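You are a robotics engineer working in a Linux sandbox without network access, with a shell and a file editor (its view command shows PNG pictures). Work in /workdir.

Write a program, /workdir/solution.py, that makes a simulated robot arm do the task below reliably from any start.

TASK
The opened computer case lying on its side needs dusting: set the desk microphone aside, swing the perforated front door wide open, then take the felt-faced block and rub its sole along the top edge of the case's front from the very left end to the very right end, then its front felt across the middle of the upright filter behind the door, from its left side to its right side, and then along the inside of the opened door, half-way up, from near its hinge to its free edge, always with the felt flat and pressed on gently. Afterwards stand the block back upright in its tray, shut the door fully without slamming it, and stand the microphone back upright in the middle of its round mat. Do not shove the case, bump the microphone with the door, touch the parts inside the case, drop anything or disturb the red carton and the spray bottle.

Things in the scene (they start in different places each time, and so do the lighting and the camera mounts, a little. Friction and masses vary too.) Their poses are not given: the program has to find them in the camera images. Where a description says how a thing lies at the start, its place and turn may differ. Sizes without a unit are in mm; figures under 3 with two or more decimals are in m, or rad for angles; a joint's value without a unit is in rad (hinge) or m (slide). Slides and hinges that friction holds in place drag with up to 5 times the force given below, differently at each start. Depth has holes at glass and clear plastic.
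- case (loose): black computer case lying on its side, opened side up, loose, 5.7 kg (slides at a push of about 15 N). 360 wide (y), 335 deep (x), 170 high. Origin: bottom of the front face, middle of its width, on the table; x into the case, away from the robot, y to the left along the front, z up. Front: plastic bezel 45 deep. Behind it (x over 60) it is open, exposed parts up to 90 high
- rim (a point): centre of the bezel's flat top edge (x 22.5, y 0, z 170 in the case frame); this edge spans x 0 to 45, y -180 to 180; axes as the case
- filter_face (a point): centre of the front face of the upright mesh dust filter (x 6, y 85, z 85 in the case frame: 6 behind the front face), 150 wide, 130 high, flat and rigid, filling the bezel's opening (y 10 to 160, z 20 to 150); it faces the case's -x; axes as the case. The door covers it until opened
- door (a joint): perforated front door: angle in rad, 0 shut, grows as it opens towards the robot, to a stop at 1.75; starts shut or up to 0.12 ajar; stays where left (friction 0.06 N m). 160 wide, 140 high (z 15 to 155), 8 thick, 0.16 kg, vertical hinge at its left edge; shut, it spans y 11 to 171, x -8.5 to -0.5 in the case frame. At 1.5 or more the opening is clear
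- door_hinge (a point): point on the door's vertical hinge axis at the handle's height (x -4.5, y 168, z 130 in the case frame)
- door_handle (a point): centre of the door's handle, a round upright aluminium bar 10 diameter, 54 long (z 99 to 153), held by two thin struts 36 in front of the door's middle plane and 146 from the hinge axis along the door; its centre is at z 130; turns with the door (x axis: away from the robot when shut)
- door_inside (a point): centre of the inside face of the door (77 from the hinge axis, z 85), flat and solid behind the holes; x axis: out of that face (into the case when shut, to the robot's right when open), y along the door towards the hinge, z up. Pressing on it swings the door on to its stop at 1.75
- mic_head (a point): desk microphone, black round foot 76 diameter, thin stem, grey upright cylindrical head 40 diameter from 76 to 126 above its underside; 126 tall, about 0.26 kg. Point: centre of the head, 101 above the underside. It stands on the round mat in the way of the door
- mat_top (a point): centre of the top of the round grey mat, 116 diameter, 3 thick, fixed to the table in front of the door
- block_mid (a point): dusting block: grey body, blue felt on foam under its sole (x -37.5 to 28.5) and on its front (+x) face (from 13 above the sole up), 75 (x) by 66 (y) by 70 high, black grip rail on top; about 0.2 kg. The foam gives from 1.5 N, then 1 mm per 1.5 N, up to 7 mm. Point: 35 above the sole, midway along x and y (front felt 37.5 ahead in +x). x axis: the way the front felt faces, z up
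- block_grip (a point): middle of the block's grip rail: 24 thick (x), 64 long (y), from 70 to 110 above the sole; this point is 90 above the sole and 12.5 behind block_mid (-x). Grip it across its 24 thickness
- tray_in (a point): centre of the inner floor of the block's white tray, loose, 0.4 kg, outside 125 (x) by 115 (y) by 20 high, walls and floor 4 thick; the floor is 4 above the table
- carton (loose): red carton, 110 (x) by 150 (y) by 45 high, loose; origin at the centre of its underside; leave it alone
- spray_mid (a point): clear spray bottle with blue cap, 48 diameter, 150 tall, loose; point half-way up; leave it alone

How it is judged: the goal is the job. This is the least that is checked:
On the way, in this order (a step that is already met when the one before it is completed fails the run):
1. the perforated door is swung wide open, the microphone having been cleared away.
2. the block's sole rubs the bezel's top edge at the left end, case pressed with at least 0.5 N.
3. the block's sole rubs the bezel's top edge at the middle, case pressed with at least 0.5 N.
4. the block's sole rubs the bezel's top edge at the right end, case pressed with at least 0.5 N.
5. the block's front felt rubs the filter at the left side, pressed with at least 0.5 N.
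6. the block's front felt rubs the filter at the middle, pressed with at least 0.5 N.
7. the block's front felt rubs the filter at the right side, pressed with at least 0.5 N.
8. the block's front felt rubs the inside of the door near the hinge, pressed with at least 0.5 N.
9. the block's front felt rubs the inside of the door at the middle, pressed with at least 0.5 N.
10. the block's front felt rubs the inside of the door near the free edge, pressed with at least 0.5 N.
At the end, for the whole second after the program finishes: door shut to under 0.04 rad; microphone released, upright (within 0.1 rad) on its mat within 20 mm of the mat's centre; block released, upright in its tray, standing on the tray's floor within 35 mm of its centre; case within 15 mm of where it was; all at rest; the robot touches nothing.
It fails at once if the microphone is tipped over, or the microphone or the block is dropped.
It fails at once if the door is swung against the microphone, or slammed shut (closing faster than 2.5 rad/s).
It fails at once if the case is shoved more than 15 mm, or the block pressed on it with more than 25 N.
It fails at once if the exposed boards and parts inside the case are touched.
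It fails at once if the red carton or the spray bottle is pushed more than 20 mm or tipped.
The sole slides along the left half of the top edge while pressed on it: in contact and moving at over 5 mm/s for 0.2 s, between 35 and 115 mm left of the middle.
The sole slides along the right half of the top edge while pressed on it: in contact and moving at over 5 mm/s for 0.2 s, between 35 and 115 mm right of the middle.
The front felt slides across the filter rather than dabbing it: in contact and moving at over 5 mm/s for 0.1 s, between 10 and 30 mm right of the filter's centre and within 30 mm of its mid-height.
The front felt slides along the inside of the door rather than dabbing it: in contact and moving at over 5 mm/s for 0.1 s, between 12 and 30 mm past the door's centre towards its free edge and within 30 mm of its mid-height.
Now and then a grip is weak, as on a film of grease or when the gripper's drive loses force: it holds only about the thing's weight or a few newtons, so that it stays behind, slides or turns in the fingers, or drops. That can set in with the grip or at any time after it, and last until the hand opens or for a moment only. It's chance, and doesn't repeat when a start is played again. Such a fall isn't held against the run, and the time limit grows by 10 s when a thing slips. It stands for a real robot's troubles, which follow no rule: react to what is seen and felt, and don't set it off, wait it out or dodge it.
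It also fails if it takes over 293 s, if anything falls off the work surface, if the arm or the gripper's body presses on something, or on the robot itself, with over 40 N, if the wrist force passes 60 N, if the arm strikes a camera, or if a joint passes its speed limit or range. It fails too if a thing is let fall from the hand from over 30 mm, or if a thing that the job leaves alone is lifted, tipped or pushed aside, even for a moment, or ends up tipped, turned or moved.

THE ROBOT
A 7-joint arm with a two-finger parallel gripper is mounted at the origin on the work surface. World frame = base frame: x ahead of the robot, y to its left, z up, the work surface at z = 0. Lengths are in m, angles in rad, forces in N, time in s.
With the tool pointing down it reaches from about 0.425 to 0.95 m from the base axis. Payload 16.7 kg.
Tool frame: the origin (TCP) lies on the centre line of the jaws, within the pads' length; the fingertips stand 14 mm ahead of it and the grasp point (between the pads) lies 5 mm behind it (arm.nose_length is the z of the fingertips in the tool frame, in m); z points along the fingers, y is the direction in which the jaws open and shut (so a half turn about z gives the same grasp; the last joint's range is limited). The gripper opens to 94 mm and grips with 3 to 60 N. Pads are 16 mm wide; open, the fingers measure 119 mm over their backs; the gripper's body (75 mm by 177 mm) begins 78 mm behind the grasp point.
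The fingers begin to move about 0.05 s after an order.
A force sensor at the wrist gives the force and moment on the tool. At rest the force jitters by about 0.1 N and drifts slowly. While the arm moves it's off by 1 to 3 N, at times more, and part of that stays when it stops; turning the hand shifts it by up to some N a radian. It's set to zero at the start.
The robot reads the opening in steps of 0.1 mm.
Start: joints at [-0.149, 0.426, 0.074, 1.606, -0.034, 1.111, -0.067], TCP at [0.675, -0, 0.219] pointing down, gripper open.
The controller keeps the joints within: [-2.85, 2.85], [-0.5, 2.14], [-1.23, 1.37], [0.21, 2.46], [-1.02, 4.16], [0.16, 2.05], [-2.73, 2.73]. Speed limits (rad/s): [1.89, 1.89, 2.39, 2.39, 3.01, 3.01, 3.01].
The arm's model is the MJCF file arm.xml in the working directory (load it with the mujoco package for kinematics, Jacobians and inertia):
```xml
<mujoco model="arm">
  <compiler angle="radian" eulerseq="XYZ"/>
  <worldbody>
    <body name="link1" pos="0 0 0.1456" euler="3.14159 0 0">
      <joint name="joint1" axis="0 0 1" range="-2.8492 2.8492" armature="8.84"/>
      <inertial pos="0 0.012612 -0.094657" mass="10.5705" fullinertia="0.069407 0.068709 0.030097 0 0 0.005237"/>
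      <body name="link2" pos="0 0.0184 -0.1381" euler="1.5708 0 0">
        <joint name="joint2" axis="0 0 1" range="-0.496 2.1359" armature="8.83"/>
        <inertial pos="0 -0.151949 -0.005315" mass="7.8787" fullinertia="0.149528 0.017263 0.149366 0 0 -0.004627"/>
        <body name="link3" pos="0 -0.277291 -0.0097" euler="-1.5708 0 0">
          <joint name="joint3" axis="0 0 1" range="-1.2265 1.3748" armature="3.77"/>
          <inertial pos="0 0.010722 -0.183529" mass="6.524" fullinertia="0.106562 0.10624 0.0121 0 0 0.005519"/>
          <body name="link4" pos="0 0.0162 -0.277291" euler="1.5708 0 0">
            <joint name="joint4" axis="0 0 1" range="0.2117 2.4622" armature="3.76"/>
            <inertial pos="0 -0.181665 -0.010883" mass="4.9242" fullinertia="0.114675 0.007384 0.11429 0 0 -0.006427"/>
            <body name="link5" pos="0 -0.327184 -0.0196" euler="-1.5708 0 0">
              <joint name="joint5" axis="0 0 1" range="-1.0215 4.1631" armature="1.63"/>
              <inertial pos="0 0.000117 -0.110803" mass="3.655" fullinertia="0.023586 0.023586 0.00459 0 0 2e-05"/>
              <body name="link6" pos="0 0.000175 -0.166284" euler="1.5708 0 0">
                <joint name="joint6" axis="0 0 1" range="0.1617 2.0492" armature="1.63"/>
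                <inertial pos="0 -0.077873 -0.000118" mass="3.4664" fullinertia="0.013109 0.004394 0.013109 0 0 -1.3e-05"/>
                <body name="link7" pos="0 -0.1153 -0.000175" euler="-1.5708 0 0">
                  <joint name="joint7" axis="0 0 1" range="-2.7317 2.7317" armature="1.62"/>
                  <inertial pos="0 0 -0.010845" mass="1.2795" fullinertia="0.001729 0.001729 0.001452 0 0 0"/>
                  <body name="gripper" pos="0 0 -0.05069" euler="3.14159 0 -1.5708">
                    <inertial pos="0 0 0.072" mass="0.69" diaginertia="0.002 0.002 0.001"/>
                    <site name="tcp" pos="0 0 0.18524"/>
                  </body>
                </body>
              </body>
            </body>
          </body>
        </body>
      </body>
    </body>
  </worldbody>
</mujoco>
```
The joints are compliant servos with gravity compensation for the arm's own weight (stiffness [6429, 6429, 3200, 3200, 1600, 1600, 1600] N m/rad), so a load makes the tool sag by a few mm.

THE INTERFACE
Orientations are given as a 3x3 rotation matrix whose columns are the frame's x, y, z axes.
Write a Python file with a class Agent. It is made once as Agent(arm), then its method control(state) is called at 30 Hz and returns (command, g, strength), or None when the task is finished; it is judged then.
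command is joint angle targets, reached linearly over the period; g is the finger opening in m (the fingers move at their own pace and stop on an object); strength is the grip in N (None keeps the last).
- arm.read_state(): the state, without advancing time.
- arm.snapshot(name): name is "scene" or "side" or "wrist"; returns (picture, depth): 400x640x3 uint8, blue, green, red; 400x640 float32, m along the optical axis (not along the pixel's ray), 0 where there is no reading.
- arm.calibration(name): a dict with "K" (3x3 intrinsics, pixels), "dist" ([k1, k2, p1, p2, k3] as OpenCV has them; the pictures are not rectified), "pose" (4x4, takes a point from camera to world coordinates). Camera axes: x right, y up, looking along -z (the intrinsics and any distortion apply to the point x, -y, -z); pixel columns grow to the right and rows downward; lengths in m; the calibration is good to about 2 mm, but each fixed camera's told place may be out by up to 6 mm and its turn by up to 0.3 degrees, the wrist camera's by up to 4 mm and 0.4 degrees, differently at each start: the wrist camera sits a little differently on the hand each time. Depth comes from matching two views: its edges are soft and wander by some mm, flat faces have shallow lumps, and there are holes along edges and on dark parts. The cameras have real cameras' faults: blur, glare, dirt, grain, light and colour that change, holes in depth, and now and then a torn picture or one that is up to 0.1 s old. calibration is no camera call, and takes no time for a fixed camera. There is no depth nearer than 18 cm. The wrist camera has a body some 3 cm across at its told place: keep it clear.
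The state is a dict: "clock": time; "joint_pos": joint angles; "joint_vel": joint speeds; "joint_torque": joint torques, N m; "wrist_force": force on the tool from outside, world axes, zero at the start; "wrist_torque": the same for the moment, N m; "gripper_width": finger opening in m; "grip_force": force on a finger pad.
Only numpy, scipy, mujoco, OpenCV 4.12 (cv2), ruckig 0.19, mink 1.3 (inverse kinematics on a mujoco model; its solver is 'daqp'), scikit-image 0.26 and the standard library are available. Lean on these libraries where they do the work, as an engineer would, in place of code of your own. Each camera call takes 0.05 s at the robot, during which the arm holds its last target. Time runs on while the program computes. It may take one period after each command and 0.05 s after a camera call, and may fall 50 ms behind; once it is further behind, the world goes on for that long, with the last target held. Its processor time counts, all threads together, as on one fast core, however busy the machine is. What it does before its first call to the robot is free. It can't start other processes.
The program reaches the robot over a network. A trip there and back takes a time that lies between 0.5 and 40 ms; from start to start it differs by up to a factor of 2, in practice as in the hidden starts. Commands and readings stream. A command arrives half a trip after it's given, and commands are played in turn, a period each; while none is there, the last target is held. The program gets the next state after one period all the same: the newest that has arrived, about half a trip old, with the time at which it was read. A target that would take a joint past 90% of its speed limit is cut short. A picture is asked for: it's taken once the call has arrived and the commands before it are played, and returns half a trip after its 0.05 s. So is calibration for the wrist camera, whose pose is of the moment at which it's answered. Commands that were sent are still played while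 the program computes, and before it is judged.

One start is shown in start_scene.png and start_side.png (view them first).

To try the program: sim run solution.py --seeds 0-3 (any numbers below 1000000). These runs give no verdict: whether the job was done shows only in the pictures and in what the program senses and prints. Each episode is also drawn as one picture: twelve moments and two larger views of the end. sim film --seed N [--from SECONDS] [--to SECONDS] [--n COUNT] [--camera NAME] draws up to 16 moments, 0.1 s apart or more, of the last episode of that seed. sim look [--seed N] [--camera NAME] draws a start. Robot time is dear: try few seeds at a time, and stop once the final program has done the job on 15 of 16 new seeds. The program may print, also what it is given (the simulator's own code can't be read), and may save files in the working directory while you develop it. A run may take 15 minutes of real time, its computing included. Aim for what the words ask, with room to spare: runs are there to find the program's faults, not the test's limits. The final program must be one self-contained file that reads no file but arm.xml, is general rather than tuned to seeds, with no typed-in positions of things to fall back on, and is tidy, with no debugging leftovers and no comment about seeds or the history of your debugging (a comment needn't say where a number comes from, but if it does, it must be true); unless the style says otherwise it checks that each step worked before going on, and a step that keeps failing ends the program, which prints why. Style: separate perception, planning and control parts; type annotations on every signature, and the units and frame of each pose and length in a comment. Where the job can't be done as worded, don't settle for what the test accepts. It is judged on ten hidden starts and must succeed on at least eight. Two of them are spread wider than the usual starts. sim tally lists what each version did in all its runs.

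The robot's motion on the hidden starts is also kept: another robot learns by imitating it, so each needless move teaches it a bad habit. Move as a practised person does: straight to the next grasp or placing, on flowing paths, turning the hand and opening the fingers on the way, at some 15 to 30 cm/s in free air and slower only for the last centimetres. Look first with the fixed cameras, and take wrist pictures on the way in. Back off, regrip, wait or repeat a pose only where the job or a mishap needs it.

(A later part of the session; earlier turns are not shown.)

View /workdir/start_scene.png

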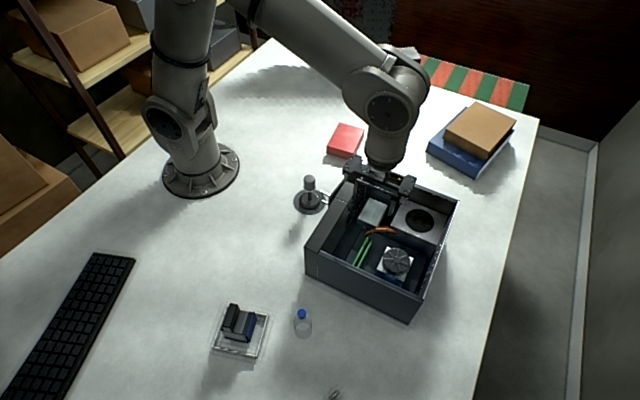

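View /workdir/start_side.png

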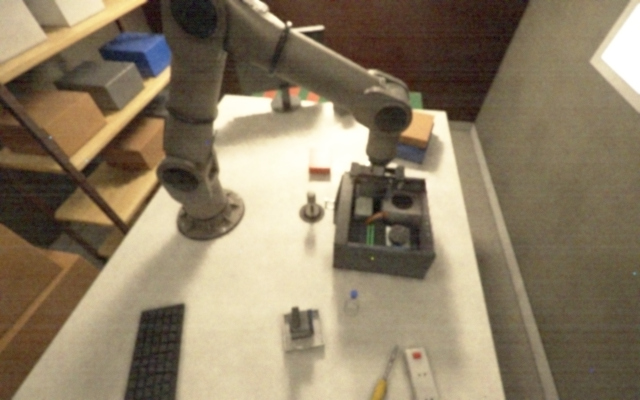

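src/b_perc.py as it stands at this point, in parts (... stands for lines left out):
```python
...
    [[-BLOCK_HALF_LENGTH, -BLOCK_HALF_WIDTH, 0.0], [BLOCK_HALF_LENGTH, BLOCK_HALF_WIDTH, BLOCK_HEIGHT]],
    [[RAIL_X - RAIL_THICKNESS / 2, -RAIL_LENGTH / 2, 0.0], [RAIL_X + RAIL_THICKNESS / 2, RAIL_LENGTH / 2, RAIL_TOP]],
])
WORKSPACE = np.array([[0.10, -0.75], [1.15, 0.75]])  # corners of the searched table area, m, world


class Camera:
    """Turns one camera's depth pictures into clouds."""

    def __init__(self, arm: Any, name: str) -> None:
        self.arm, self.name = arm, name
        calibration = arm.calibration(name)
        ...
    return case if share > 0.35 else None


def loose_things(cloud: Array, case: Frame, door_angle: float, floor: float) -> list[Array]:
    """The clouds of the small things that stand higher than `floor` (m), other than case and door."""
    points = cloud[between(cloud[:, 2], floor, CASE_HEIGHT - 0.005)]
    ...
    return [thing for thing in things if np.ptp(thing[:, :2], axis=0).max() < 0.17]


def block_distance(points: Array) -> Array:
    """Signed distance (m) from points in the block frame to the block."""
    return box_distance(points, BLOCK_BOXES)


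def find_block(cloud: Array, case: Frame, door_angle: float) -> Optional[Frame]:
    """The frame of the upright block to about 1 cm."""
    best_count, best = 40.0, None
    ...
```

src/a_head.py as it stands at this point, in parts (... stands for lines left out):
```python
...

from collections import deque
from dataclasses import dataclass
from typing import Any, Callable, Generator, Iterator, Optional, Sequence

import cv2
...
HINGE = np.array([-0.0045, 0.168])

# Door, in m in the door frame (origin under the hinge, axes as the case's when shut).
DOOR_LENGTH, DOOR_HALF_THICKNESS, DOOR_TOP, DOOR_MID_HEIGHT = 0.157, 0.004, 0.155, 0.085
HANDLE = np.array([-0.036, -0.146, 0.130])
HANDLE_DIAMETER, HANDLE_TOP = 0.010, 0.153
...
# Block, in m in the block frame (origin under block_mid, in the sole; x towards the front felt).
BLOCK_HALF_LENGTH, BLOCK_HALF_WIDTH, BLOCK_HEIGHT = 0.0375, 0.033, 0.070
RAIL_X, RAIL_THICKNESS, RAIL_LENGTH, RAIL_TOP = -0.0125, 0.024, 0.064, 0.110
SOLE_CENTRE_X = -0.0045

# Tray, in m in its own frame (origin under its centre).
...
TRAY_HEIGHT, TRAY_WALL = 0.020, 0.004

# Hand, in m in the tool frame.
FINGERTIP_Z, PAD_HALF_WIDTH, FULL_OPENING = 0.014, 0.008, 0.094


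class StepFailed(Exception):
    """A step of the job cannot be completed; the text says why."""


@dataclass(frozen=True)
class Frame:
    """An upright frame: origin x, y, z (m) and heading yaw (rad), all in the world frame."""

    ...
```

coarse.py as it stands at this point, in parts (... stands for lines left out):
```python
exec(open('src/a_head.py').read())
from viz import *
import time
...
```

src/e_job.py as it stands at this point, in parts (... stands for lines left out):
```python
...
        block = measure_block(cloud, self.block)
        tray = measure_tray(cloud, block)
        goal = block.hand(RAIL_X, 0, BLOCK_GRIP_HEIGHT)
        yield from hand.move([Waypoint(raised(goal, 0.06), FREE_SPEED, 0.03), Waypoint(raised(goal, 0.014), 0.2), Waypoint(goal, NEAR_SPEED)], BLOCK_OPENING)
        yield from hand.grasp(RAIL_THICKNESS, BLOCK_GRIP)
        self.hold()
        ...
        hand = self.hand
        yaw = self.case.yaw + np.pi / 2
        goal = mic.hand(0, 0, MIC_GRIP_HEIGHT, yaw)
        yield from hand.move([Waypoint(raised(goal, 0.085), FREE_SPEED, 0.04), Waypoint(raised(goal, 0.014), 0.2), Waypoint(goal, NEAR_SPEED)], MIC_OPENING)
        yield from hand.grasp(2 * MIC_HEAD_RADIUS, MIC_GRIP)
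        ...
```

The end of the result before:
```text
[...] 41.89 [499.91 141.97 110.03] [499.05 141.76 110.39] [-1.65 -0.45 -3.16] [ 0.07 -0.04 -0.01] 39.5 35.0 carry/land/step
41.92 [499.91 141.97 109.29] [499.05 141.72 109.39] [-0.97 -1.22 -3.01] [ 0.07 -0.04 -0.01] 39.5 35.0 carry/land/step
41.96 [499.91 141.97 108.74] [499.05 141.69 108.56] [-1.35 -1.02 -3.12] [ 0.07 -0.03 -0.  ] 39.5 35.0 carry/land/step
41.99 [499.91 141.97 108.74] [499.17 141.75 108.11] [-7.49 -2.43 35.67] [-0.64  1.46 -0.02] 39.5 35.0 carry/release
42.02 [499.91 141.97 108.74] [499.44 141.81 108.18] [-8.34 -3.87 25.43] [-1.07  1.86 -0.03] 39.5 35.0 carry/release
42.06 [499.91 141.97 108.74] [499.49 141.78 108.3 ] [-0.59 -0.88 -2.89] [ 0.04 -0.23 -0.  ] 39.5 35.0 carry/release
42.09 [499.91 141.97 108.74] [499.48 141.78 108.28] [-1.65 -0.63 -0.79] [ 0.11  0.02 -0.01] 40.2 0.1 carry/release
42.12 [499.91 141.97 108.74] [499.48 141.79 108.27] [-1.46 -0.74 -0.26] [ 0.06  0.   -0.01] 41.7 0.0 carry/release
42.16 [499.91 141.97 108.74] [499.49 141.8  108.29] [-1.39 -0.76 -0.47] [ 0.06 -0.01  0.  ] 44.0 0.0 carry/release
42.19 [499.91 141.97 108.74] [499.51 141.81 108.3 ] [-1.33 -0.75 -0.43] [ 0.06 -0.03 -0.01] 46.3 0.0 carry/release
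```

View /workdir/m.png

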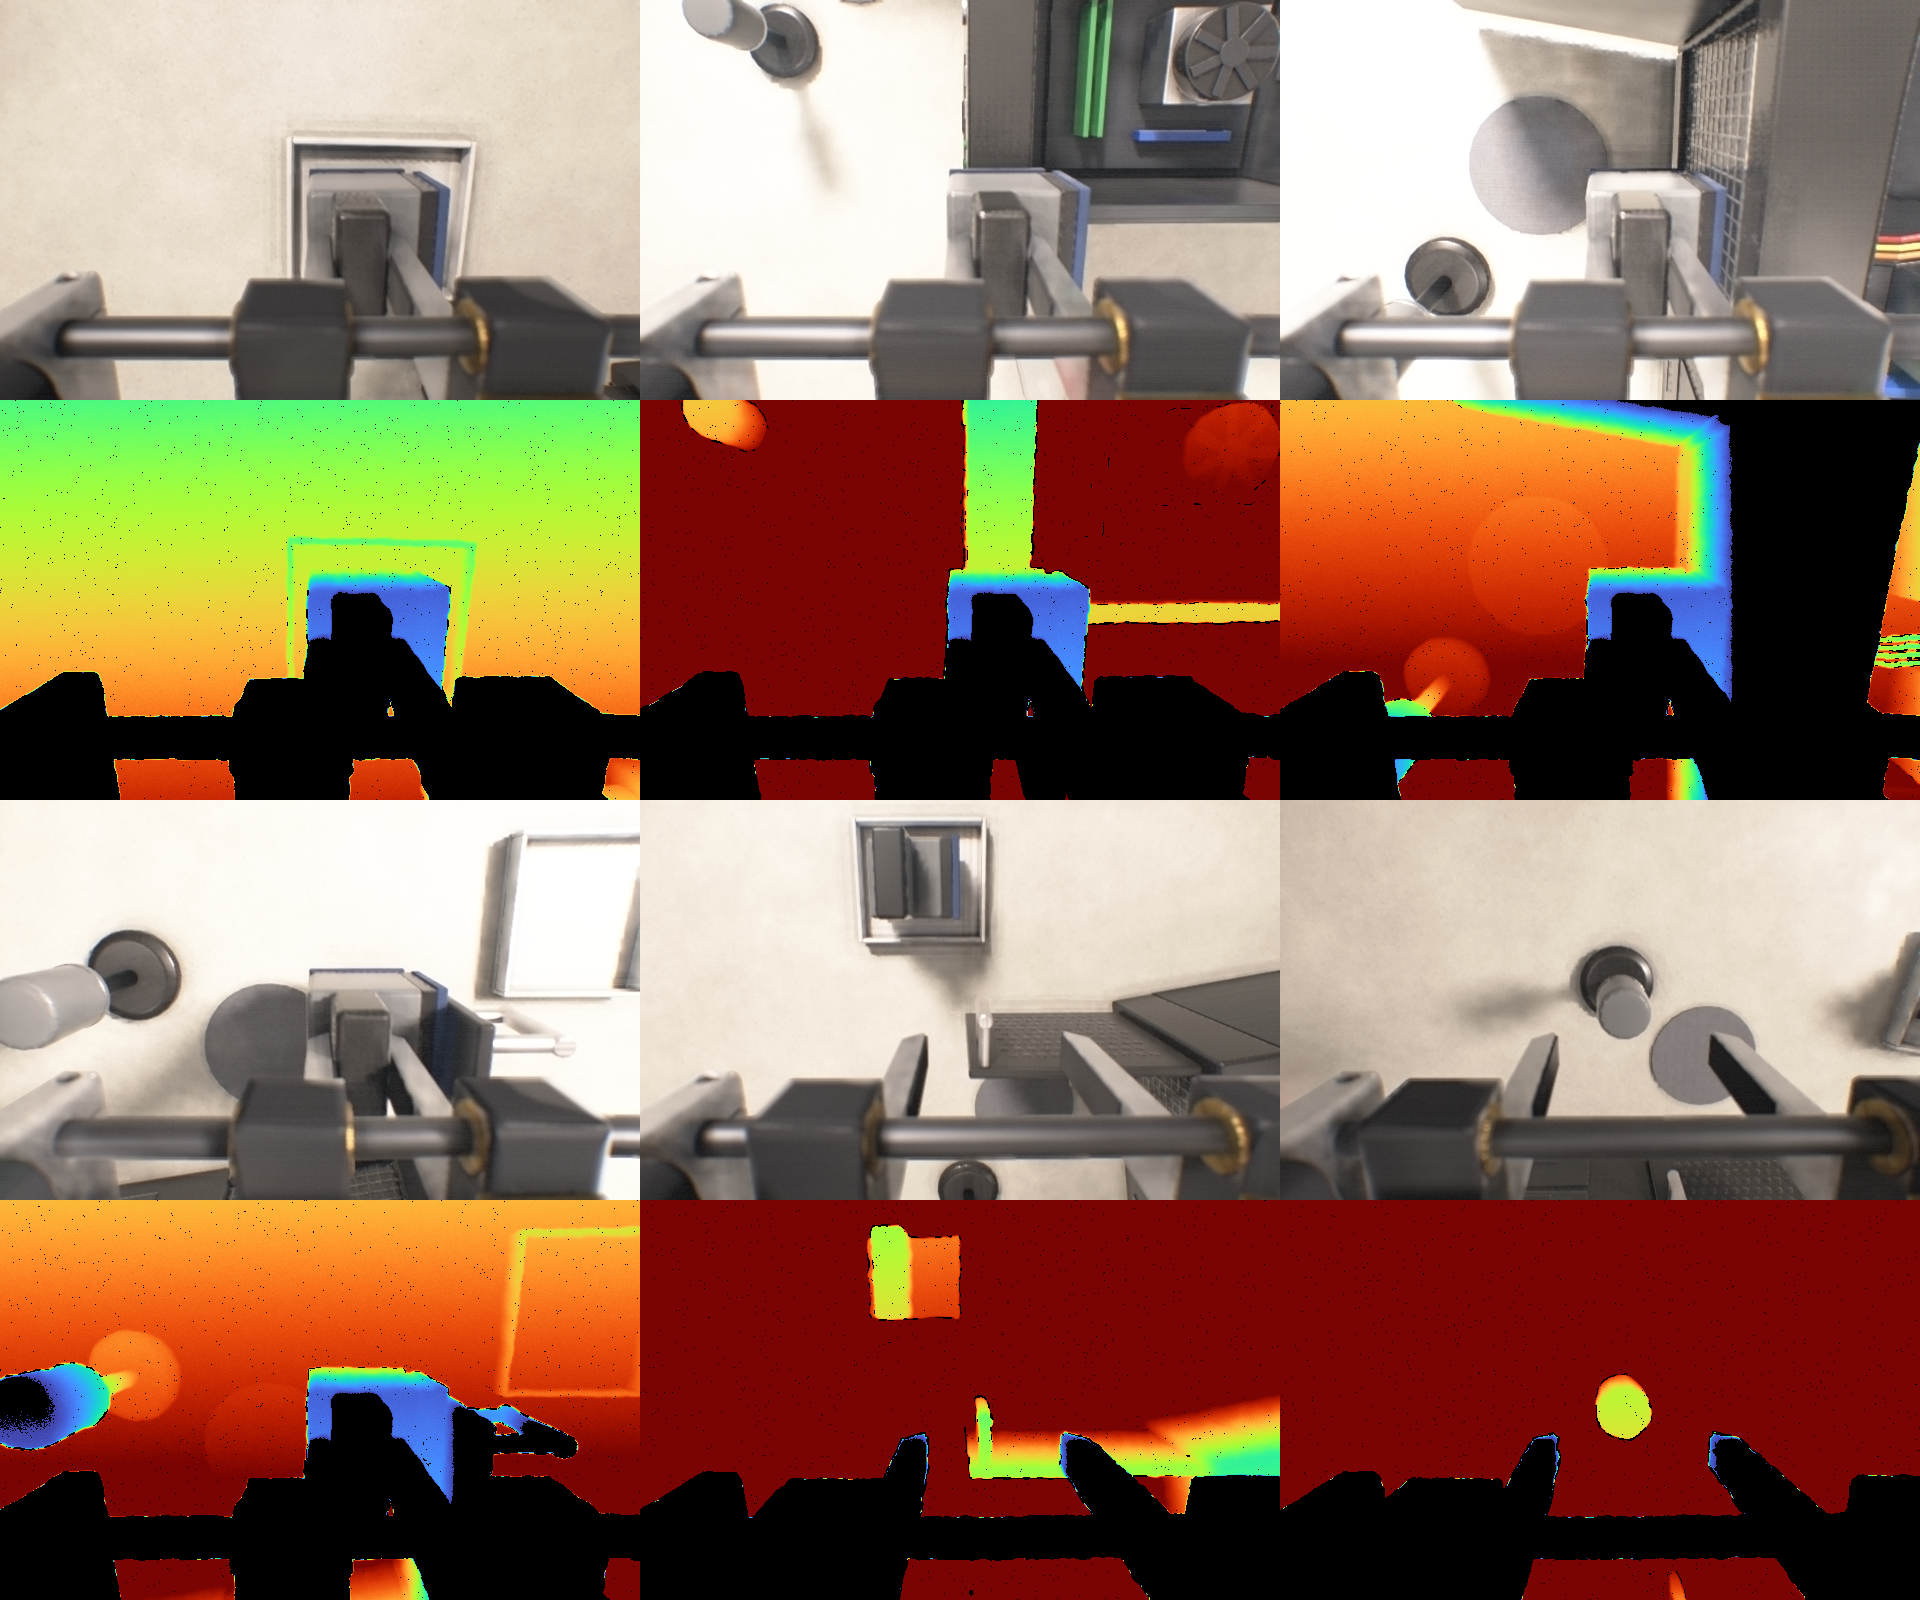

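```bash
cd /workdir; python - <<'E'
# ---------------- perception edits
s=open('src/b_perc.py').read()
a=s.index('def loose_things');b=s.index('def block_distance')
s=s[:a]+'''def without_case(cloud: Array, case: Frame, door_angle: float, margin: float) -> Array:
    """The points that stand above the table and more than `margin` (m) from the case and its door."""
    points = cloud[cloud[:, 2] > 0.01]
    beside = case_wall_distance(case.to_local(points)) > margin
    points = points[beside | (points[:, 2] > CASE_HEIGHT + margin)]
    return points[box_distance(door_frame(case, door_angle).to_local(points), DOOR_BOXES) > margin]


def small_things(cloud: Array, low: float, high: float) -> list[Array]:
    """The clouds of the separate, hand-sized things between two heights (m)."""
    points = cloud[between(cloud[:, 2], low, high)]
    grid = Grid(*WORKSPACE, 0.008)
    labels = ndimage.label(grid.mean(points, 1.0), np.ones((3, 3)))[0][grid.index(points)]
    things = [points[labels == label] for label in np.flatnonzero(np.bincount(labels) >= 15)]
    return [thing for thing in things if np.ptp(thing[:, :2], axis=0).max() < 0.17]


'''+s[b:]
a=s.index('def find_block')
s=s[:a]+'''def find_block(things: Array, support: float) -> Optional[Frame]:
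    """The frame, to about 1 cm, of the block standing upright at height `support` (m)."""
    best_count, best = 40.0, None
    for thing in small_things(things, support + 0.05, support + 0.16):
        on_body = thing[:, 2] < support + BLOCK_HEIGHT + 0.008
        if on_body.mean() < 0.2 or abs(np.percentile(thing[:, 2], 98) - support - RAIL_TOP) > 0.012:
            continue
        centre = np.percentile(thing[:, :2], [3, 97], axis=0).mean(0)
        fits = [fit_frame(thin(thing, 150), block_distance, Frame(*centre, yaw, support), 0.003)
                for yaw in np.arange(-1, 3) * np.pi / 2]
        block, share = max(fits, key=lambda fit: fit[1])
        if share > 0.6 and share * len(thing) > best_count:
            best_count, best = share * len(thing), block
    return best


def find_microphone(things: Array) -> Optional[Frame]:
    """The frame under the upright microphone to about 1 cm."""
    heads = [thing for thing in small_things(things, 0.055, 0.165)
             if abs(np.percentile(thing[:, 2], 95) - MIC_HEIGHT) < 0.01
             and np.ptp(np.percentile(thing[:, :2], [3, 97], axis=0), axis=0).max() < 2 * MIC_HEAD_RADIUS + 0.015]
    if not heads:
        return None
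    head = max(heads, key=len)
    return Frame(*np.median(head[head[:, 2] > MIC_HEIGHT - 0.015, :2], axis=0))


'''
p=open('src/b_perc2.py').read()
a=p.index('DOOR_BOXES');b=p.index('def corrected_mount')
door=p[a:b].rstrip()+'\n';p=p[b:]
s=s.replace("WORKSPACE = np",door+"WORKSPACE = np",1)
a=p.index('def find_microphone');b=p.index('class Eyes');p=p[:a]+p[b:]
a=p.index('def measure_hold');b=p.index('class Eyes')
p=p[:a]+'''@dataclass(frozen=True)
class Hold:
    """How the block sits in the hand, in the frame under the TCP that faces as the hand does."""

    shift: float = 0.0  # m of the block's middle to the left of the TCP
    height: float = BLOCK_GRIP_HEIGHT  # m of the TCP above the sole
    roll: float = 0.0  # rad about the direction of the jaws


def measure_hold(cloud: Array, hand: Array) -> Optional[Hold]:
    """The hold at hand pose `hand` (world), from the part of the block's top beside the front finger."""
    points = Frame(hand[0], hand[1], hand[3], hand[2]).to_local(cloud)
    points = points[between(points[:, 0], RAIL_THICKNESS / 2 + 0.005, 0.042) & (np.abs(points[:, 1]) < 0.06)
                    & between(points[:, 2], -0.05, 0.0)]
    if len(points) < 150:
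        return None
    a, b, c = fit_plane(points, (0.02, 0.005, 0.002))
    top = points[np.abs(points[:, 2] - points[:, :2] @ [a, b] - c) < 0.002]
    if len(top) < 100:
        return None
    edge = np.percentile(top[:, 1], 98) + EDGE_LOSS
    return Hold(edge - BLOCK_HALF_WIDTH, BLOCK_HEIGHT - a * top[:, 0].mean() - c, np.arctan(b))


'''+p[b:]
s=s.replace("m, world\n\n\nclass Camera","m, world\nEDGE_LOSS = 0.003  # m by which a top face falls short at each edge in a wrist cloud\n\n\nclass Camera")
open('src/b_perc.py','w').write(s);open('src/b_perc2.py','w').write(p)
h=open('src/a_head.py').read()
h=h.replace('''FINGERTIP_Z, PAD_HALF_WIDTH, FULL_OPENING = 0.014, 0.008, 0.094
''','''FINGERTIP_Z, SENSOR_Z, FULL_OPENING = 0.014, -0.185, 0.094
MIC_GRIP_HEIGHT, BLOCK_GRIP_HEIGHT = 0.111, 0.088  # m of the TCP above the held thing's underside
''').replace("SOLE_CENTRE_X = -0.0045","SOLE_CENTRE_X, FRONT_FELT_CENTRE_Z = -0.0045, 0.0415").replace("DOOR_TOP, DOOR_MID_HEIGHT = 0.157, 0.004, 0.155, 0.085","DOOR_TOP = 0.157, 0.004, 0.155")
h=h.replace("from typing import Any, Callable, Generator, Iterator, Optional, Sequence","from functools import partial\nfrom typing import Any, Callable, Generator, Iterator, Optional, Sequence")
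open('src/a_head.py','w').write(h)

# ---------------- planning edits
s=open('src/c_plan.py').read()
a=s.index('FREE_SPEED,');b=s.index('TURN_RADIUS =')
s=s[:a]+'''FREE_SPEED, CARRY_SPEED, NEAR_SPEED = 0.28, 0.24, 0.05  # m/s
CLEAR_HEIGHT = 0.205  # m, world: with the TCP this high the fingertips pass over everything
CARRY_HEIGHT = CASE_HEIGHT + BLOCK_GRIP_HEIGHT + 0.04  # m, world: the same for the held block
SLOW_ZONE = 0.024  # m before a surface over which a held thing is brought in slowly
DOWN = np.array([0.0, 0.0, -1.0, 0.0])  # world; directions are padded to a hand pose's length
'''+s[b:]
a=s.index('def plan_hop');b=s.index('def handle_pose')
s=s[:a]+'''def heading(yaw: float) -> Array:
    """The level direction (world) at `yaw` (rad)."""
    return np.array([np.cos(yaw), np.sin(yaw), 0.0, 0.0])


def plan_hop(start: Array, goal: Array, height: float, speed: float) -> list[Waypoint]:
    """An arch from one hand pose to another (world), crossing with the TCP at `height` (m) or more."""
    ends = (start, goal) if np.linalg.norm((goal - start)[[0, 1, 3]] * POSE_SCALE[[0, 1, 3]]) > 0.004 else ()
    corners = [Waypoint(at_height(end, height), speed, min(0.08, 0.6 * (height - end[2])))
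               for end in ends if end[2] < height - 0.003]
    return corners + [Waypoint(goal, speed, 0.015)]


def plan_reach(start: Array, goal: Array, height: float) -> list[Waypoint]:
    """An arch as plan_hop's that brings the open fingers down around something, slowly at the end."""
    return plan_hop(start, raised(goal, 0.012), height, FREE_SPEED)[:-1] + [
        Waypoint(raised(goal, 0.012), 0.22), Waypoint(goal, NEAR_SPEED)]


'''+s[b:]
a=s.index('def plan_swing');b=s.index('def clear_of_the_work')
s=s[:a]+'''def plan_swing(case: Frame, start: float, legs: Sequence[tuple[float, float]]) -> Array:
    """The handle's path from door angle `start` (rad) through legs of (angle in rad, rate in rad/s)."""
    angles, rates = np.transpose(legs)
    angles = np.append(start, angles)
    return np.array([handle_pose(case, angle) for angle, in timed(angles[:, None], np.abs(np.diff(angles)) / rates, 0.6)])


'''+s[b:]
a=s.index('@dataclass(frozen=True)\nclass Stroke');b=s.index('class Kinematics')
s=s[:a]+'''def block_pose(block: Frame, hold: Hold) -> Array:
    """The hand pose (world) at which the block, held as given, has the frame `block`."""
    return block.hand(RAIL_X, -hold.shift, hold.height)


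def on_rim(case: Frame, y: float) -> Frame:
    """The block's frame when it stands on the bezel, `y` (m) to the left of the middle."""
    return case.child(BEZEL_DEPTH / 2 - SOLE_CENTRE_X / 2, y, z=CASE_HEIGHT)


def in_front_of_filter(case: Frame, pose: Array) -> bool:
    """Whether the hand pose (world) is over the corner between the filter and the open door."""
    x, y, _ = case.to_local(pose[:3])
    return -0.2 < x < -0.035 and 0.0 < y < HINGE[1]


def plan_block_carry(case: Frame, start: Array, goal: Array) -> list[Waypoint]:
    """The way for the held block between two hand poses (world), first off any face it is against."""
    way = []
    felt = (start + (BLOCK_HALF_LENGTH - RAIL_X) * heading(start[3]))[:3]
    gap = min(-case.to_local(felt)[0], door_frame(case, DOOR_STOP).to_local(felt)[0])
    if in_front_of_filter(case, start) and start[2] < CASE_HEIGHT and gap < 0.015:
        start = raised(start - 0.03 * heading(start[3]), 0.004)
        way = [Waypoint(start, 0.15, 0.02)]
    stays_low = in_front_of_filter(case, start) and in_front_of_filter(case, goal)
    return way + plan_hop(start, goal, goal[2] if stays_low else CARRY_HEIGHT, CARRY_SPEED)


@dataclass(frozen=True)
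class Stroke:
    """A straight rub, as frames of the block (world)."""

    name: str
    ready: Frame  # in free air, from where the felt is brought on
    start: Frame  # the felt just meets the surface
    end: Frame  # likewise
    into: Array  # direction into the surface, world
    force: float  # N
    speed: float  # m/s


def plan_strokes(case: Frame) -> list[Stroke]:
    """The rubs along the top edge, across the filter and along the inside of the open door."""
    left, right = on_rim(case, CASE_HALF_WIDTH - 0.010), on_rim(case, 0.010 - CASE_HALF_WIDTH)
    rim = Stroke("top edge", left.child(z=SLOW_ZONE), left, right, DOWN, 4.5, 0.12)

    sole = FILTER_CENTRE[2] - 0.038  # m: the block's middle just below half-way up, the felt's just above
    middle = case.child(FILTER_CENTRE[0] - BLOCK_HALF_LENGTH, FILTER_CENTRE[1], z=sole)
    half_run = FILTER_HALF_WIDTH - BLOCK_HALF_WIDTH - 0.004
    mesh = Stroke("filter", middle.child(-0.032, half_run - 0.006), middle.child(y=half_run),
                  middle.child(y=-half_run), heading(middle.yaw), 4.0, 0.06)

    at_hinge = door_frame(case, DOOR_STOP).child(DOOR_HALF_THICKNESS + BLOCK_HALF_LENGTH, yaw=np.pi, z=sole)
    near, far = BLOCK_HALF_WIDTH + 0.007, DOOR_LENGTH - BLOCK_HALF_WIDTH + 0.008
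    door = Stroke("inside of the door", at_hinge.child(-0.028, near + 0.012), at_hinge.child(y=near),
                  at_hinge.child(y=far), heading(at_hinge.yaw), 3.6, 0.06)
    return [rim, mesh, door]


'''+s[b:]
open('src/c_plan.py','w').write(s)
E
cat > src/d_ctrl.py <<'E'
# ========================================== Control ==========================================

COLLISION_FORCE = 20.0  # N
RIGID_CREEP, SOFT_CREEP = 0.007, 0.015  # m/s at which a hard foot and the felt meet a surface
FELT_LEVER = BLOCK_GRIP_HEIGHT - FRONT_FELT_CENTRE_Z - SENSOR_Z  # m from the wrist sensor down to the front felt


class Mishap(Exception):
    """Something went wrong that another try may put right; the text says what."""


class Hand:
    """Moves the hand along paths, watching the wrist sensor and the fingers meanwhile."""

    def __init__(self, kinematics: Kinematics, state: dict[str, Any]) -> None:
        self.kinematics, self.state = kinematics, state
        self.joints = np.array(state["joint_pos"])  # last target, rad
        self.pose = kinematics.hand_pose(self.joints)  # last target, world
        self.velocity = np.zeros(4)  # change of the target over the last period
        self.opening, self.grip = FULL_OPENING, 20.0  # m, N
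        self.held_width: Optional[float] = None  # m, while something is held
        self.weak_periods = 0  # how long the pads have pressed with under half the ordered grip
        self.wrenches: deque[Array] = deque(maxlen=30)  # force (N) and moment (N m), world
        self.baseline = np.zeros(6)  # what the sensor reads without contact

    def sense(self, state: dict[str, Any]) -> None:
        """Take in the newest state."""
        self.state = state
        self.wrenches.append(np.concatenate([state["wrist_force"], state["wrist_torque"]]))
        self.weak_periods = self.weak_periods + 1 if self.holding and state["grip_force"] < self.grip / 2 else 0

    def tare(self, samples: int = 5) -> None:
        """Take the last readings as those without contact."""
        self.baseline = np.median(list(self.wrenches)[-samples:], axis=0)

    def wrench(self) -> Array:
        """The contact force (N) and moment (N m) on the hand, world axes."""
        return np.mean(list(self.wrenches)[-2:], axis=0) - self.baseline

    def load(self) -> Array:
        """The contact force (N, world, padded) on the held thing. Its level part is worked out from
        the moment, which is far less noisy than the force."""
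        wrench = self.wrench()
        return np.array([-wrench[4] / FELT_LEVER, wrench[3] / FELT_LEVER, wrench[2], 0.0])

    @property
    def width(self) -> float:
        """The gap between the fingers (m)."""
        return self.state["gripper_width"]

    @property
    def holding(self) -> bool:
        return self.held_width is not None

    def command(self, pose: Array) -> Command:
        """The command that takes the hand to `pose` (world) over the next period."""
        self.joints = self.kinematics.joints_for(pose, self.joints)
        self.pose, self.velocity = pose, pose - self.pose
        return self.joints, self.opening, self.grip

    def stay(self, periods: int) -> Steps:
        for _ in range(periods):
            yield self.command(self.pose)

    def brake(self) -> Steps:
        """Come to rest from the present velocity, at about 2 m/s^2."""
        velocity = self.velocity
        periods = int(np.linalg.norm(velocity * POSE_SCALE) / (2.0 * PERIOD ** 2))
        for i in range(periods):
            yield self.command(self.pose + velocity * (periods - i) / (periods + 1))

    def step(self, pose: Array, force_limit: float = COLLISION_FORCE) -> Steps:
        """One period's move to `pose` (world), unless the grip fails or the force passes the limit (N)."""
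        if np.linalg.norm(self.wrench()[:3]) > force_limit:
            back = -self.velocity
            for share in (1.0, 1.0, 0.6, 0.3):
                yield self.command(self.pose + share * back)
            raise Mishap("the hand ran into something")
        if self.holding and self.width < self.held_width - 0.0025:
            self.held_width, self.opening = None, self.held_width + 0.02
            yield from self.brake()
            raise Mishap("it slipped out of the fingers")
        if self.weak_periods == 6:
            yield self.command(pose)
            yield from self.brake()
            raise Mishap("the grip went weak")
        yield self.command(pose)

    def move(self, waypoints: Sequence[Waypoint], opening: Optional[float] = None) -> Steps:
        """Move through free air, setting the fingers to `opening` (m) as the hand nears its highest."""
        path = plan_path(self.pose, waypoints)
        self.tare(15)
        for pose in path:
            if opening is not None and pose[2] > path[:, 2].max() - 0.05:
                self.opening = opening
            yield from self.step(pose)

    def land(self, way: Sequence[Waypoint], contact: Array, direction: Array, force: float, creep: float) -> Steps:
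        """Follow `way`, then bring the held thing in along `direction` (world), at `creep` (m/s) around
        the hand pose `contact` (world) where it should meet a surface, until it presses with `force` (N)."""
        path = plan_path(self.pose, [*way, Waypoint(contact - 0.002 * direction, NEAR_SPEED),
                                     Waypoint(contact + 0.010 * direction, creep)])
        distance = np.linalg.norm(path[:, :3] - contact[:3], axis=1)
        slow_from, near_from = (np.flatnonzero(distance[:distance.argmin()] > zone).max(initial=0)
                                for zone in (SLOW_ZONE, 0.004))
        self.tare(15)
        for i, pose in enumerate(path):
            if i in (slow_from, near_from):
                self.tare(30 if i == slow_from else 5)
            if i >= slow_from and -self.load() @ direction > (force if i >= near_from else force + 2.5):
                return
            yield from self.step(pose)
        raise Mishap("no surface was felt where one should be")

    def rub(self, stroke: Stroke) -> Steps:
        """Slide along the stroke from the present contact, keeping the felt pressed on with its force."""
        end = self.pose + np.append(stroke.end.origin - stroke.start.origin, 0.0)
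        give, loads = 0.0, []  # m further into the surface; N, world
        for pose in plan_path(self.pose, [Waypoint(end, stroke.speed)], 0.35):
            loads.append(self.load())
            give = np.clip(give + 0.0015 * (stroke.force + loads[-1] @ stroke.into) * PERIOD, -0.0007, 0.004)
            yield from self.step(pose + give * stroke.into, 12.0)
        if np.linalg.norm(ndimage.uniform_filter1d(loads, 7, axis=0), axis=1).min() < 1.2:
            raise Mishap("the felt lost touch on the way")

    def swing(self, path: Array, feel_from: int) -> Steps:
        """Lead the handle along its path, yielding along the door. From step `feel_from` on, stop when
        the door meets resistance, and return whether it did."""
        give, resistance = np.zeros(4), None  # m, world; N across the door
        for i, pose in enumerate(path):
            force = np.append(self.wrench()[:3], 0.0)
            along, across = force @ heading(pose[3]), force @ heading(pose[3] + np.pi / 2)
            give += heading(pose[3]) * 0.0004 * (along - np.clip(along, -1.5, 1.5)) * PERIOD
            if i == feel_from:
                resistance = across
            if resistance is not None and across - resistance > 2.5:
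                return True
            yield from self.step(pose + give)
        return False

    def grasp(self, thickness: float, grip: float) -> Steps:
        """Close the fingers with `grip` (N) on something `thickness` (m) thick."""
        self.tare()
        self.opening, self.grip = 0.0, grip
        widths: deque[float] = deque(maxlen=3)
        for _ in range(30):
            yield self.command(self.pose)
            widths.append(self.width)
            if len(widths) == 3 and np.ptp(widths) < 0.0003 and self.state["grip_force"] > 0.7 * grip:
                break
        else:
            raise Mishap("the fingers got no firm grip")
        if abs(self.width - thickness) > 0.003:
            raise Mishap(f"the fingers closed to {self.width * 1000:.0f} mm, not {thickness * 1000:.0f} mm")
        self.held_width = self.width

    def release(self, opening: float) -> Steps:
        """Open the fingers to `opening` (m), waiting only until they are clear of what they held."""
        clear = min(self.width + 0.008, opening - 0.002)
        self.opening, self.held_width = opening, None
        for _ in range(30):
            yield self.command(self.pose)
            if self.width > clear:
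                return


E
cat > src/e_job.py <<'E'
# ========================================== The job ==========================================

TRIES = 4
MIC_OPENING, HANDLE_OPENING, BLOCK_OPENING, LOOK_OPENING = 0.066, 0.036, 0.050, 0.078  # m between the fingers
MIC_GRIP, HANDLE_GRIP, BLOCK_GRIP = 12.0, 14.0, 50.0  # N
DOOR_OPEN = DOOR_STOP - 0.012  # rad


class Job:
    """The steps of the task, and what is known of the scene. All frames are in the world frame.
    Each step takes `retry`, which is true when its last try ended in a mishap."""

    case: Frame
    door: float  # rad
    microphone: Frame
    mat: Frame
    aside: Frame  # where the microphone waits

    def __init__(self, eyes: Eyes, hand: Hand) -> None:
        self.eyes, self.hand = eyes, hand
        self.block: Optional[Frame] = None  # where it stands, if that is known
        self.tray: Optional[Frame] = None
        self.hold = Hold()

    def run(self) -> Steps:
        yield from self.attempt("make out the scene", self.survey)
        yield from self.attempt("set the microphone aside", self.set_microphone_aside)
        yield from self.attempt("open the door", self.open_door)
        for stroke in plan_strokes(self.case):
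            yield from self.attempt(f"dust the {stroke.name}", partial(self.dust, stroke))
        yield from self.attempt("put the block back", self.put_block_back)
        yield from self.attempt("shut the door", self.shut_door)
        yield from self.attempt("put the microphone back", self.put_microphone_back)
        if self.door > 0.025:
            yield from self.attempt("shut the door again", self.shut_door)
            yield from self.rise(CLEAR_HEIGHT)
        print("Done.")

    def attempt(self, what: str, step: Callable[[bool], Steps]) -> Steps:
        """Carry out a step, trying again after a mishap."""
        for count in range(TRIES):
            try:
                return (yield from step(count > 0))
            except Mishap as mishap:
                print(f"At {self.hand.state['clock']:.1f} s, trying to {what}: {mishap}.")
        raise StepFailed(f"could not {what} in {TRIES} tries")

    # Looking

    @staticmethod
    def make_out(what: str, source: Callable[[], Array], measure: Callable[[Array], Any]) -> Any:
        """The measure's result on a new cloud; a few pictures are tried, since some are faulty."""
        for _ in range(3):
            result = measure(source())
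            if result is not None:
                return result
        raise Mishap(f"{what} could not be made out")

    def go_to_look(self, pose: Array, opening: float = LOOK_OPENING) -> Steps:
        """Bring the empty hand to rest at `pose` (world), with the fingers out of the picture."""
        yield from self.hand.move(plan_hop(self.hand.pose, pose, max(pose[2], CLEAR_HEIGHT), FREE_SPEED), opening)
        yield from self.hand.stay(2)

    def rise(self, height: float) -> Steps:
        """Lift the empty hand straight up to `height` (m, world)."""
        yield from self.hand.move([Waypoint(at_height(self.hand.pose, max(height, self.hand.pose[2])), FREE_SPEED)])

    def survey(self, retry: bool) -> Steps:
        """Find everything roughly with the fixed cameras, then the case's front and the microphone closely."""
        def with_case(cloud: Array) -> Optional[tuple[Array, Frame]]:
            case = find_case(cloud)
            return None if case is None else (cloud, case)

        def in_detail(cloud: Array) -> Optional[tuple[Frame, float, Frame, Frame]]:
            front = measure_front(cloud, rough)
            microphone = front and measure_microphone(cloud, over_mat.origin[:2], 0.09)
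            mat = microphone and measure_mat(cloud, microphone)
            return mat and (*front, microphone, mat)

        overview, rough = self.make_out("the case", self.eyes.overview, with_case)
        things = without_case(overview, rough, 0.05, 0.02)
        self.block = find_block(things, TRAY_WALL)
        over_mat = find_microphone(things) or door_frame(rough, np.pi / 4).child(y=-DOOR_LENGTH)
        view = rough.hand(-0.018, HINGE[1] + HANDLE[1], 0.28 if retry else 0.25, np.pi / 2)
        yield from self.go_to_look(view, FULL_OPENING)
        self.case, self.door, self.microphone, self.mat = self.make_out(
            "the case's front and the microphone", self.eyes.close_up, in_detail)
        aside = plan_free_spot(overview, self.case, self.microphone, MIC_FOOT_RADIUS)
        if aside is None:
            raise Mishap("there is no free place for the microphone")
        self.aside = aside

    # The microphone

    def microphone_pose(self, place: Frame, height: float = MIC_GRIP_HEIGHT) -> Array:
        """The hand pose `height` (m) above the place, with the jaws along the case's front."""
        return np.array([place.x, place.y, place.z + height, self.case.yaw + np.pi / 2])

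    def look_at_microphone(self) -> Steps:
        """Measure the microphone from above, and the door too if it shows."""
        def with_door(cloud: Array) -> Optional[tuple[Frame, Optional[float]]]:
            microphone = measure_microphone(cloud, self.microphone.origin[:2], 0.05)
            return microphone and (microphone, measure_door(cloud, self.case, 0.001))

        yield from self.go_to_look(at_height(self.microphone_pose(self.microphone), CLEAR_HEIGHT), MIC_OPENING)
        self.microphone, door = self.make_out("the upright microphone", self.eyes.close_up, with_door)
        self.door = self.door if door is None else door

    def recover_microphone(self) -> Steps:
        """After a mishap: stand the microphone down if it is still held, and find it again."""
        hand = self.hand
        if hand.holding:
            contact = at_height(hand.pose, MIC_GRIP_HEIGHT + MAT_THICKNESS)
            yield from hand.land([], contact, DOWN, 2.0, RIGID_CREEP)
        yield from hand.release(MIC_OPENING)
        yield from self.rise(CLEAR_HEIGHT)
        things = without_case(self.eyes.overview(), self.case, self.door, 0.015)
        self.microphone = find_microphone(things) or Frame(*hand.pose[:2])
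        yield from self.look_at_microphone()

    def carry_microphone(self, place: Frame) -> Steps:
        """Take the microphone by its head and stand it at `place`."""
        hand, start, goal = self.hand, self.microphone_pose(self.microphone), self.microphone_pose(place)
        yield from hand.move(plan_reach(hand.pose, start, start[2] + 0.08), MIC_OPENING)
        yield from hand.grasp(2 * MIC_HEAD_RADIUS, MIC_GRIP)
        way = plan_hop(start, raised(goal, 0.018), MIC_GRIP_HEIGHT + 0.05, 0.2)
        yield from hand.land(way, goal, DOWN, 2.0, RIGID_CREEP)
        yield from hand.release(MIC_OPENING)
        self.microphone = place

    def set_microphone_aside(self, retry: bool) -> Steps:
        if retry:
            yield from self.recover_microphone()
            if np.linalg.norm(self.microphone.origin - self.aside.origin) < 0.015:
                return
        yield from self.carry_microphone(self.aside)
        if abs(self.hand.pose[2] - MIC_GRIP_HEIGHT) > 0.008:
            raise Mishap("it met the table at the wrong height")

    def put_microphone_back(self, retry: bool) -> Steps:
        def off_centre() -> bool:
            return np.linalg.norm((self.microphone.origin - self.mat.origin)[:2]) > 0.010

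        yield from self.recover_microphone() if retry else self.look_at_microphone()
        if off_centre():
            yield from self.carry_microphone(self.mat)
            yield from self.look_at_microphone()
        if off_centre():
            raise Mishap("it does not stand in the middle of the mat")

    # The door

    def look_at_door(self) -> Steps:
        """Measure the door's angle from above its handle."""
        yield from self.go_to_look(at_height(handle_pose(self.case, self.door), CLEAR_HEIGHT + 0.01))
        self.door = self.make_out("the door", self.eyes.close_up, partial(measure_door, case=self.case, noise=0.001))

    def recover_door(self) -> Steps:
        """After a mishap: let go of the handle and find it again."""
        yield from self.hand.release(HANDLE_OPENING)
        yield from self.rise(CLEAR_HEIGHT + 0.01)
        angle = measure_door(self.eyes.close_up(), self.case, 0.001)
        if angle is None:
            angle = self.make_out("the door", self.eyes.overview, partial(measure_door, case=self.case, noise=0.003))
            self.door = angle
            yield from self.look_at_door()
        else:
            self.door = angle

    def take_handle(self) -> Steps:
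        yield from self.hand.move(plan_reach(self.hand.pose, handle_pose(self.case, self.door), CLEAR_HEIGHT), HANDLE_OPENING)
        yield from self.hand.grasp(HANDLE_DIAMETER, HANDLE_GRIP)

    def open_door(self, retry: bool) -> Steps:
        if retry:
            yield from self.recover_door()
            if self.door > DOOR_OPEN - 0.04:
                return
        yield from self.take_handle()
        path = plan_swing(self.case, self.door, [(max(self.door, DOOR_OPEN - 0.03), 1.1), (DOOR_OPEN, 0.15)])
        yield from self.hand.swing(path, len(path))
        yield from self.hand.release(HANDLE_OPENING)
        self.door = DOOR_OPEN
        overview = self.eyes.overview()
        self.block = self.block or find_block(without_case(overview, self.case, self.door, 0.02), TRAY_WALL)
        seen = measure_door(overview, self.case, 0.003)
        if seen is None or seen < DOOR_OPEN - 0.12:
            raise Mishap("it is not seen wide open")

    def shut_door(self, retry: bool) -> Steps:
        yield from self.recover_door() if retry else self.look_at_door()
        if self.door < 0.01:
            return
        yield from self.take_handle()
        path = plan_swing(self.case, self.door, [(min(self.door, 0.05), 1.1), (min(self.door, 0.012), 0.15), (-0.06, 0.045)])
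        feel_from = int(np.argmax(path[:, 3] > handle_pose(self.case, 0.015)[3]))
        if not (yield from self.hand.swing(path, feel_from)):
            raise Mishap("it was not felt to meet the case")
        yield from self.hand.release(HANDLE_OPENING)
        self.door = 0.0

    # The block

    def search_block(self) -> Steps:
        """Look for the block on the table and on the bezel, with the hand out of the way."""
        yield from self.rise(max(self.hand.pose[2] + 0.10, 0.30))
        for _ in range(2):
            things = without_case(np.vstack([self.eyes.overview(), self.eyes.close_up()[::9]]), self.case, self.door, 0.012)
            self.block = find_block(things, TRAY_WALL / 2) or find_block(things, CASE_HEIGHT)
            if self.block is not None:
                return
            yield from self.go_to_look(self.case.hand(-0.1, 0.0, 0.40, np.pi / 2))
        raise Mishap("the block is not seen standing anywhere")

    def look_at_block(self) -> Steps:
        """Measure the standing block from above, and the tray if it stands in it."""
        def with_tray(cloud: Array) -> Optional[tuple[Frame, Optional[Frame]]]:
            things = without_case(cloud, self.case, self.door, 0.004)
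            block = measure_block(things, rough)
            tray = block and (self.tray or measure_tray(things, block))
            return tray and (block, tray)

        if self.block is None:
            yield from self.search_block()
        rough, self.block = self.block, None
        height = max(CLEAR_HEIGHT, rough.z + 0.2)
        yield from self.go_to_look(Frame(rough.x, rough.y, wrap(rough.yaw)).hand(RAIL_X, 0.0, height))
        block, self.tray = self.make_out("the block and its tray", self.eyes.close_up, with_tray)
        self.block = Frame(block.x, block.y, wrap(block.yaw), block.z)

    def take_block(self) -> Steps:
        """Grip the measured block by its rail, high enough for the gripper's body to clear the case."""
        hand, block, self.block = self.hand, self.block, None
        near_case = case_wall_distance(self.case.to_local([block.origin]))[0] < 0.11
        self.hold = Hold(height=max(BLOCK_GRIP_HEIGHT, 0.096 - block.z) if near_case else BLOCK_GRIP_HEIGHT)
        goal = block_pose(block, self.hold)
        yield from hand.move(plan_reach(hand.pose, goal, goal[2] + 0.09), BLOCK_OPENING)
        yield from hand.grasp(RAIL_THICKNESS, BLOCK_GRIP)

    def check_hold(self) -> None:
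        """See that the block still sits straight in the fingers, and allow for any small slide."""
        hand = self.hand.kinematics.hand_pose(self.hand.state["joint_pos"])
        hold = self.make_out("the held block", self.eyes.close_up, partial(measure_hold, hand=hand))
        if max(abs(hold.shift - self.hold.shift), abs(hold.height - self.hold.height)) > 0.0025:
            self.hold = hold
        if abs(hold.roll) > 0.08 or abs(hold.shift) > 0.012 or hold.height > BLOCK_GRIP_HEIGHT + 0.015:
            raise Mishap("the block has moved in the fingers")

    def stand_block(self, place: Frame) -> Steps:
        """Carry the held block to `place` and bring it down until it stands there."""
        contact = block_pose(place, self.hold)
        way = plan_block_carry(self.case, self.hand.pose, raised(contact, SLOW_ZONE))
        yield from self.hand.land(way, contact, DOWN, 2.5, SOFT_CREEP)

    def recover_block(self) -> Steps:
        """After a mishap: stand the block at the nearest safe place if it is still held, and find it again."""
        hand = self.hand
        if hand.holding:
            rim = on_rim(self.case, np.clip(self.case.to_local(hand.pose[:3])[1], -0.12, 0.12))
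            if in_front_of_filter(self.case, hand.pose):
                place = Frame(self.mat.x, self.mat.y, hand.pose[3], self.mat.z)
            else:
                place = min(rim, self.tray, key=lambda frame: np.linalg.norm(frame.origin[:2] - hand.pose[:2]))
            yield from self.stand_block(place)
            self.block = place
        yield from hand.release(BLOCK_OPENING)
        yield from self.look_at_block()

    def dust(self, stroke: Stroke, retry: bool) -> Steps:
        hand = self.hand
        if retry or not hand.holding:
            yield from self.recover_block() if retry else self.look_at_block()
            yield from self.take_block()
        way = plan_block_carry(self.case, hand.pose, block_pose(stroke.ready, self.hold))
        yield from hand.land(way, block_pose(stroke.start, self.hold), stroke.into, stroke.force - 1.0, SOFT_CREEP)
        yield from hand.rub(stroke)
        self.check_hold()

    def put_block_back(self, retry: bool) -> Steps:
        if retry:
            yield from self.recover_block()
            if np.linalg.norm(self.block.origin - self.tray.origin) < 0.018:
                return
            yield from self.take_block()
        yield from self.stand_block(self.tray)
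        self.check_hold()
        yield from self.hand.release(BLOCK_OPENING)
        self.block = self.tray
        if abs(self.hand.pose[2] - self.hold.height - self.tray.z) > 0.006:
            raise Mishap("it does not stand on the tray's floor")


class Agent:
    """Runs the job, one command per call."""

    def __init__(self, arm: Any) -> None:
        self.arm, self.kinematics = arm, Kinematics()
        self.hand: Optional[Hand] = None
        self.steps: Iterator[Command] = iter(())

    def control(self, state: dict[str, Any]) -> Optional[Command]:
        if self.hand is None:
            self.hand = Hand(self.kinematics, state)
            self.steps = Job(Eyes(self.arm, self.kinematics.tool_pose), self.hand).run()
        self.hand.sense(state)
        try:
            return next(self.steps, None)
        except StepFailed as failure:
            print(f"Stopped: {failure}.")
            return None
E
cat >> dev_tail.py <<'E'

def _wrap(name):
    f=globals()[name]
    def g(*a,**k):
        r=f(*a,**k)
        def sh(v):
            if isinstance(v,Frame): return str(np.round([v.x*1000,v.y*1000,v.z*1000,v.yaw*1000]).astype(int).tolist())
            if isinstance(v,Hold): return f'{v.shift*1000:.1f},{v.height*1000:.1f},{v.roll:.3f}'
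            if isinstance(v,tuple): return ' '.join(map(sh,v))
            return f'{v:.3f}' if isinstance(v,float) else str(v)
        _notes.append(f"{name.replace('measure_','')}={sh(r)}");return r
    globals()[name]=g
_notes=[]
for _n in 'find_block find_microphone measure_front measure_door measure_microphone measure_mat measure_block measure_tray measure_hold plan_free_spot'.split(): _wrap(_n)
_c=Agent.control
def _control(s,st):
    r=_c(s,st)
    if r is None:
        print('; '.join(_notes))
        seg={};last=None;i=0
        for st_,p,b,o,g,n in s.log:
            k=n.replace('run/attempt/','').replace('/step','').split('/')[-1]
            if k!=last: i+=1;last=k
            seg.setdefault((i,k),[]).append((np.r_[st_['wrist_force'],st_['wrist_torque']]-b,st_['grip_force']/g))
        out=[]
        for (i,k),v in seg.items():
            W=np.array([x[0] for x in v]);G=min(x[1] for x in v);pk=np.linalg.norm(W[:,:3],axis=1).max()
            if k=='rub':
                P=W[:,2] if W[:,2].mean()>2 else np.hypot(W[:,3],W[:,4])/FELT_LEVER;P=ndimage.uniform_filter1d(P,5);out.append(f'rub[{P.min():.1f}..{P.max():.1f}]')
            elif pk>9: out.append(f'{k}:{pk:.0f}N')
            if k in('rub','land','swing') and G<.85: out.append(f'DIP {k} {G:.2f}')
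        print(' '.join(out))
    return r
Agent.control=_control
E
sh build.sh; time sim run dev.py --seeds 1-3
```

```text
seed 1: ran (53.4 s, 0.38 s of it while the program computed)
  peaks (forces smoothed over 0.04 s; joint_speed as a share of its limit): {'wrist_N': 15.79, 'joint_speed': 0.49}
  printed:
    Done.
    data/run_1799215294.781.pkl end 51.9417
    find_block=[407, -487, 4, -33]; find_microphone=[398, 163, 0, 0]; door=0.039; front=[517, 111, 0, 89] 0.039; microphone=[393, 172, 3, 0]; mat=[390, 179, 3, 0]; plan_free_spot=[400, 30, 0, 0]; door=1.695; block=[407, -488, 3, -23]; tray=[412, -489, 4, -141]; hold=-0.6,87.1,-0.019; hold=-0.9,87.2,-0.020; hold=-1.0,87.2,-0.014; hold=-0.9,87.5,-0.014; door=1.740; microphone=[397, 30, 0, 0]; door=0.000; microphone=[389, 178, 3, 0]; door=0.000
    move:10N grasp:13N rub[3.7..5.0] rub[3.6..3.9] rub[2.9..3.6] grasp:15N release:26N
seed 2: ran (46.33 s, 0.43 s of it while the program computed)
  peaks (forces smoothed over 0.04 s; joint_speed as a share of its limit): {'wrist_N': 7.45, 'joint_speed': 0.49}
  printed:
    Done.
    data/run_1799215289.837.pkl end 44.875
    find_block=[480, 508, 4, 275]; find_microphone=[482, 53, 0, 0]; door=0.073; front=[592, -8, 0, -86] 0.073; microphone=[482, 59, 2, 0]; mat=[483, 58, 3, 0]; plan_free_spot=[392, -10, 0, 0]; door=1.719; block=[481, 501, 4, 225]; tray=[483, 493, 4, 284]; hold=0.6,87.4,-0.018; hold=0.3,87.4,-0.018; hold=0.3,87.4,-0.015; hold=0.1,87.7,-0.018; door=1.744; microphone=[389, -10, -1, 0]; door=0.000; microphone=[481, 56, 2, 0]; door=0.002
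    grasp:13N rub[3.4..4.9] rub[3.5..3.8] rub[3.1..3.9] grasp:16N
seed 3: ran (49.87 s, 0.39 s of it while the program computed)
  peaks (forces smoothed over 0.04 s; joint_speed as a share of its limit): {'wrist_N': 13.03, 'joint_speed': 0.5}
  printed:
    Done.
    data/run_1799215291.910.pkl end 48.4083
    find_block=[427, -363, 4, 322]; find_microphone=[441, 13, 0, 0]; door=0.011; front=[554, -41, 0, 16] 0.011; microphone=[438, 17, 3, 0]; mat=[435, 24, 3, 0]; plan_free_spot=[384, -90, 0, 0]; door=1.744; block=[429, -366, 3, 302]; tray=[418, -365, 4, 222]; hold=-0.6,87.5,-0.020; hold=-0.8,87.6,-0.018; hold=-0.9,87.5,-0.019; hold=-1.0,87.9,-0.018; door=1.744; microphone=[382, -90, 0, 0]; door=0.002; microphone=[434, 24, 2, 0]; door=0.005
    release:16N rub[3.5..5.1] rub[3.5..3.9] rub[3.1..3.5] release:10N release:20N
seed 1 drawn, picture: /workdir/pics/film_32_1.png
seed 2 drawn, picture: /workdir/pics/film_32_2.png
seed 3 drawn, picture: /workdir/pics/film_32_3.png
3 run

real	0m38.415s
user	0m0.029s
sys	0m0.007s
```

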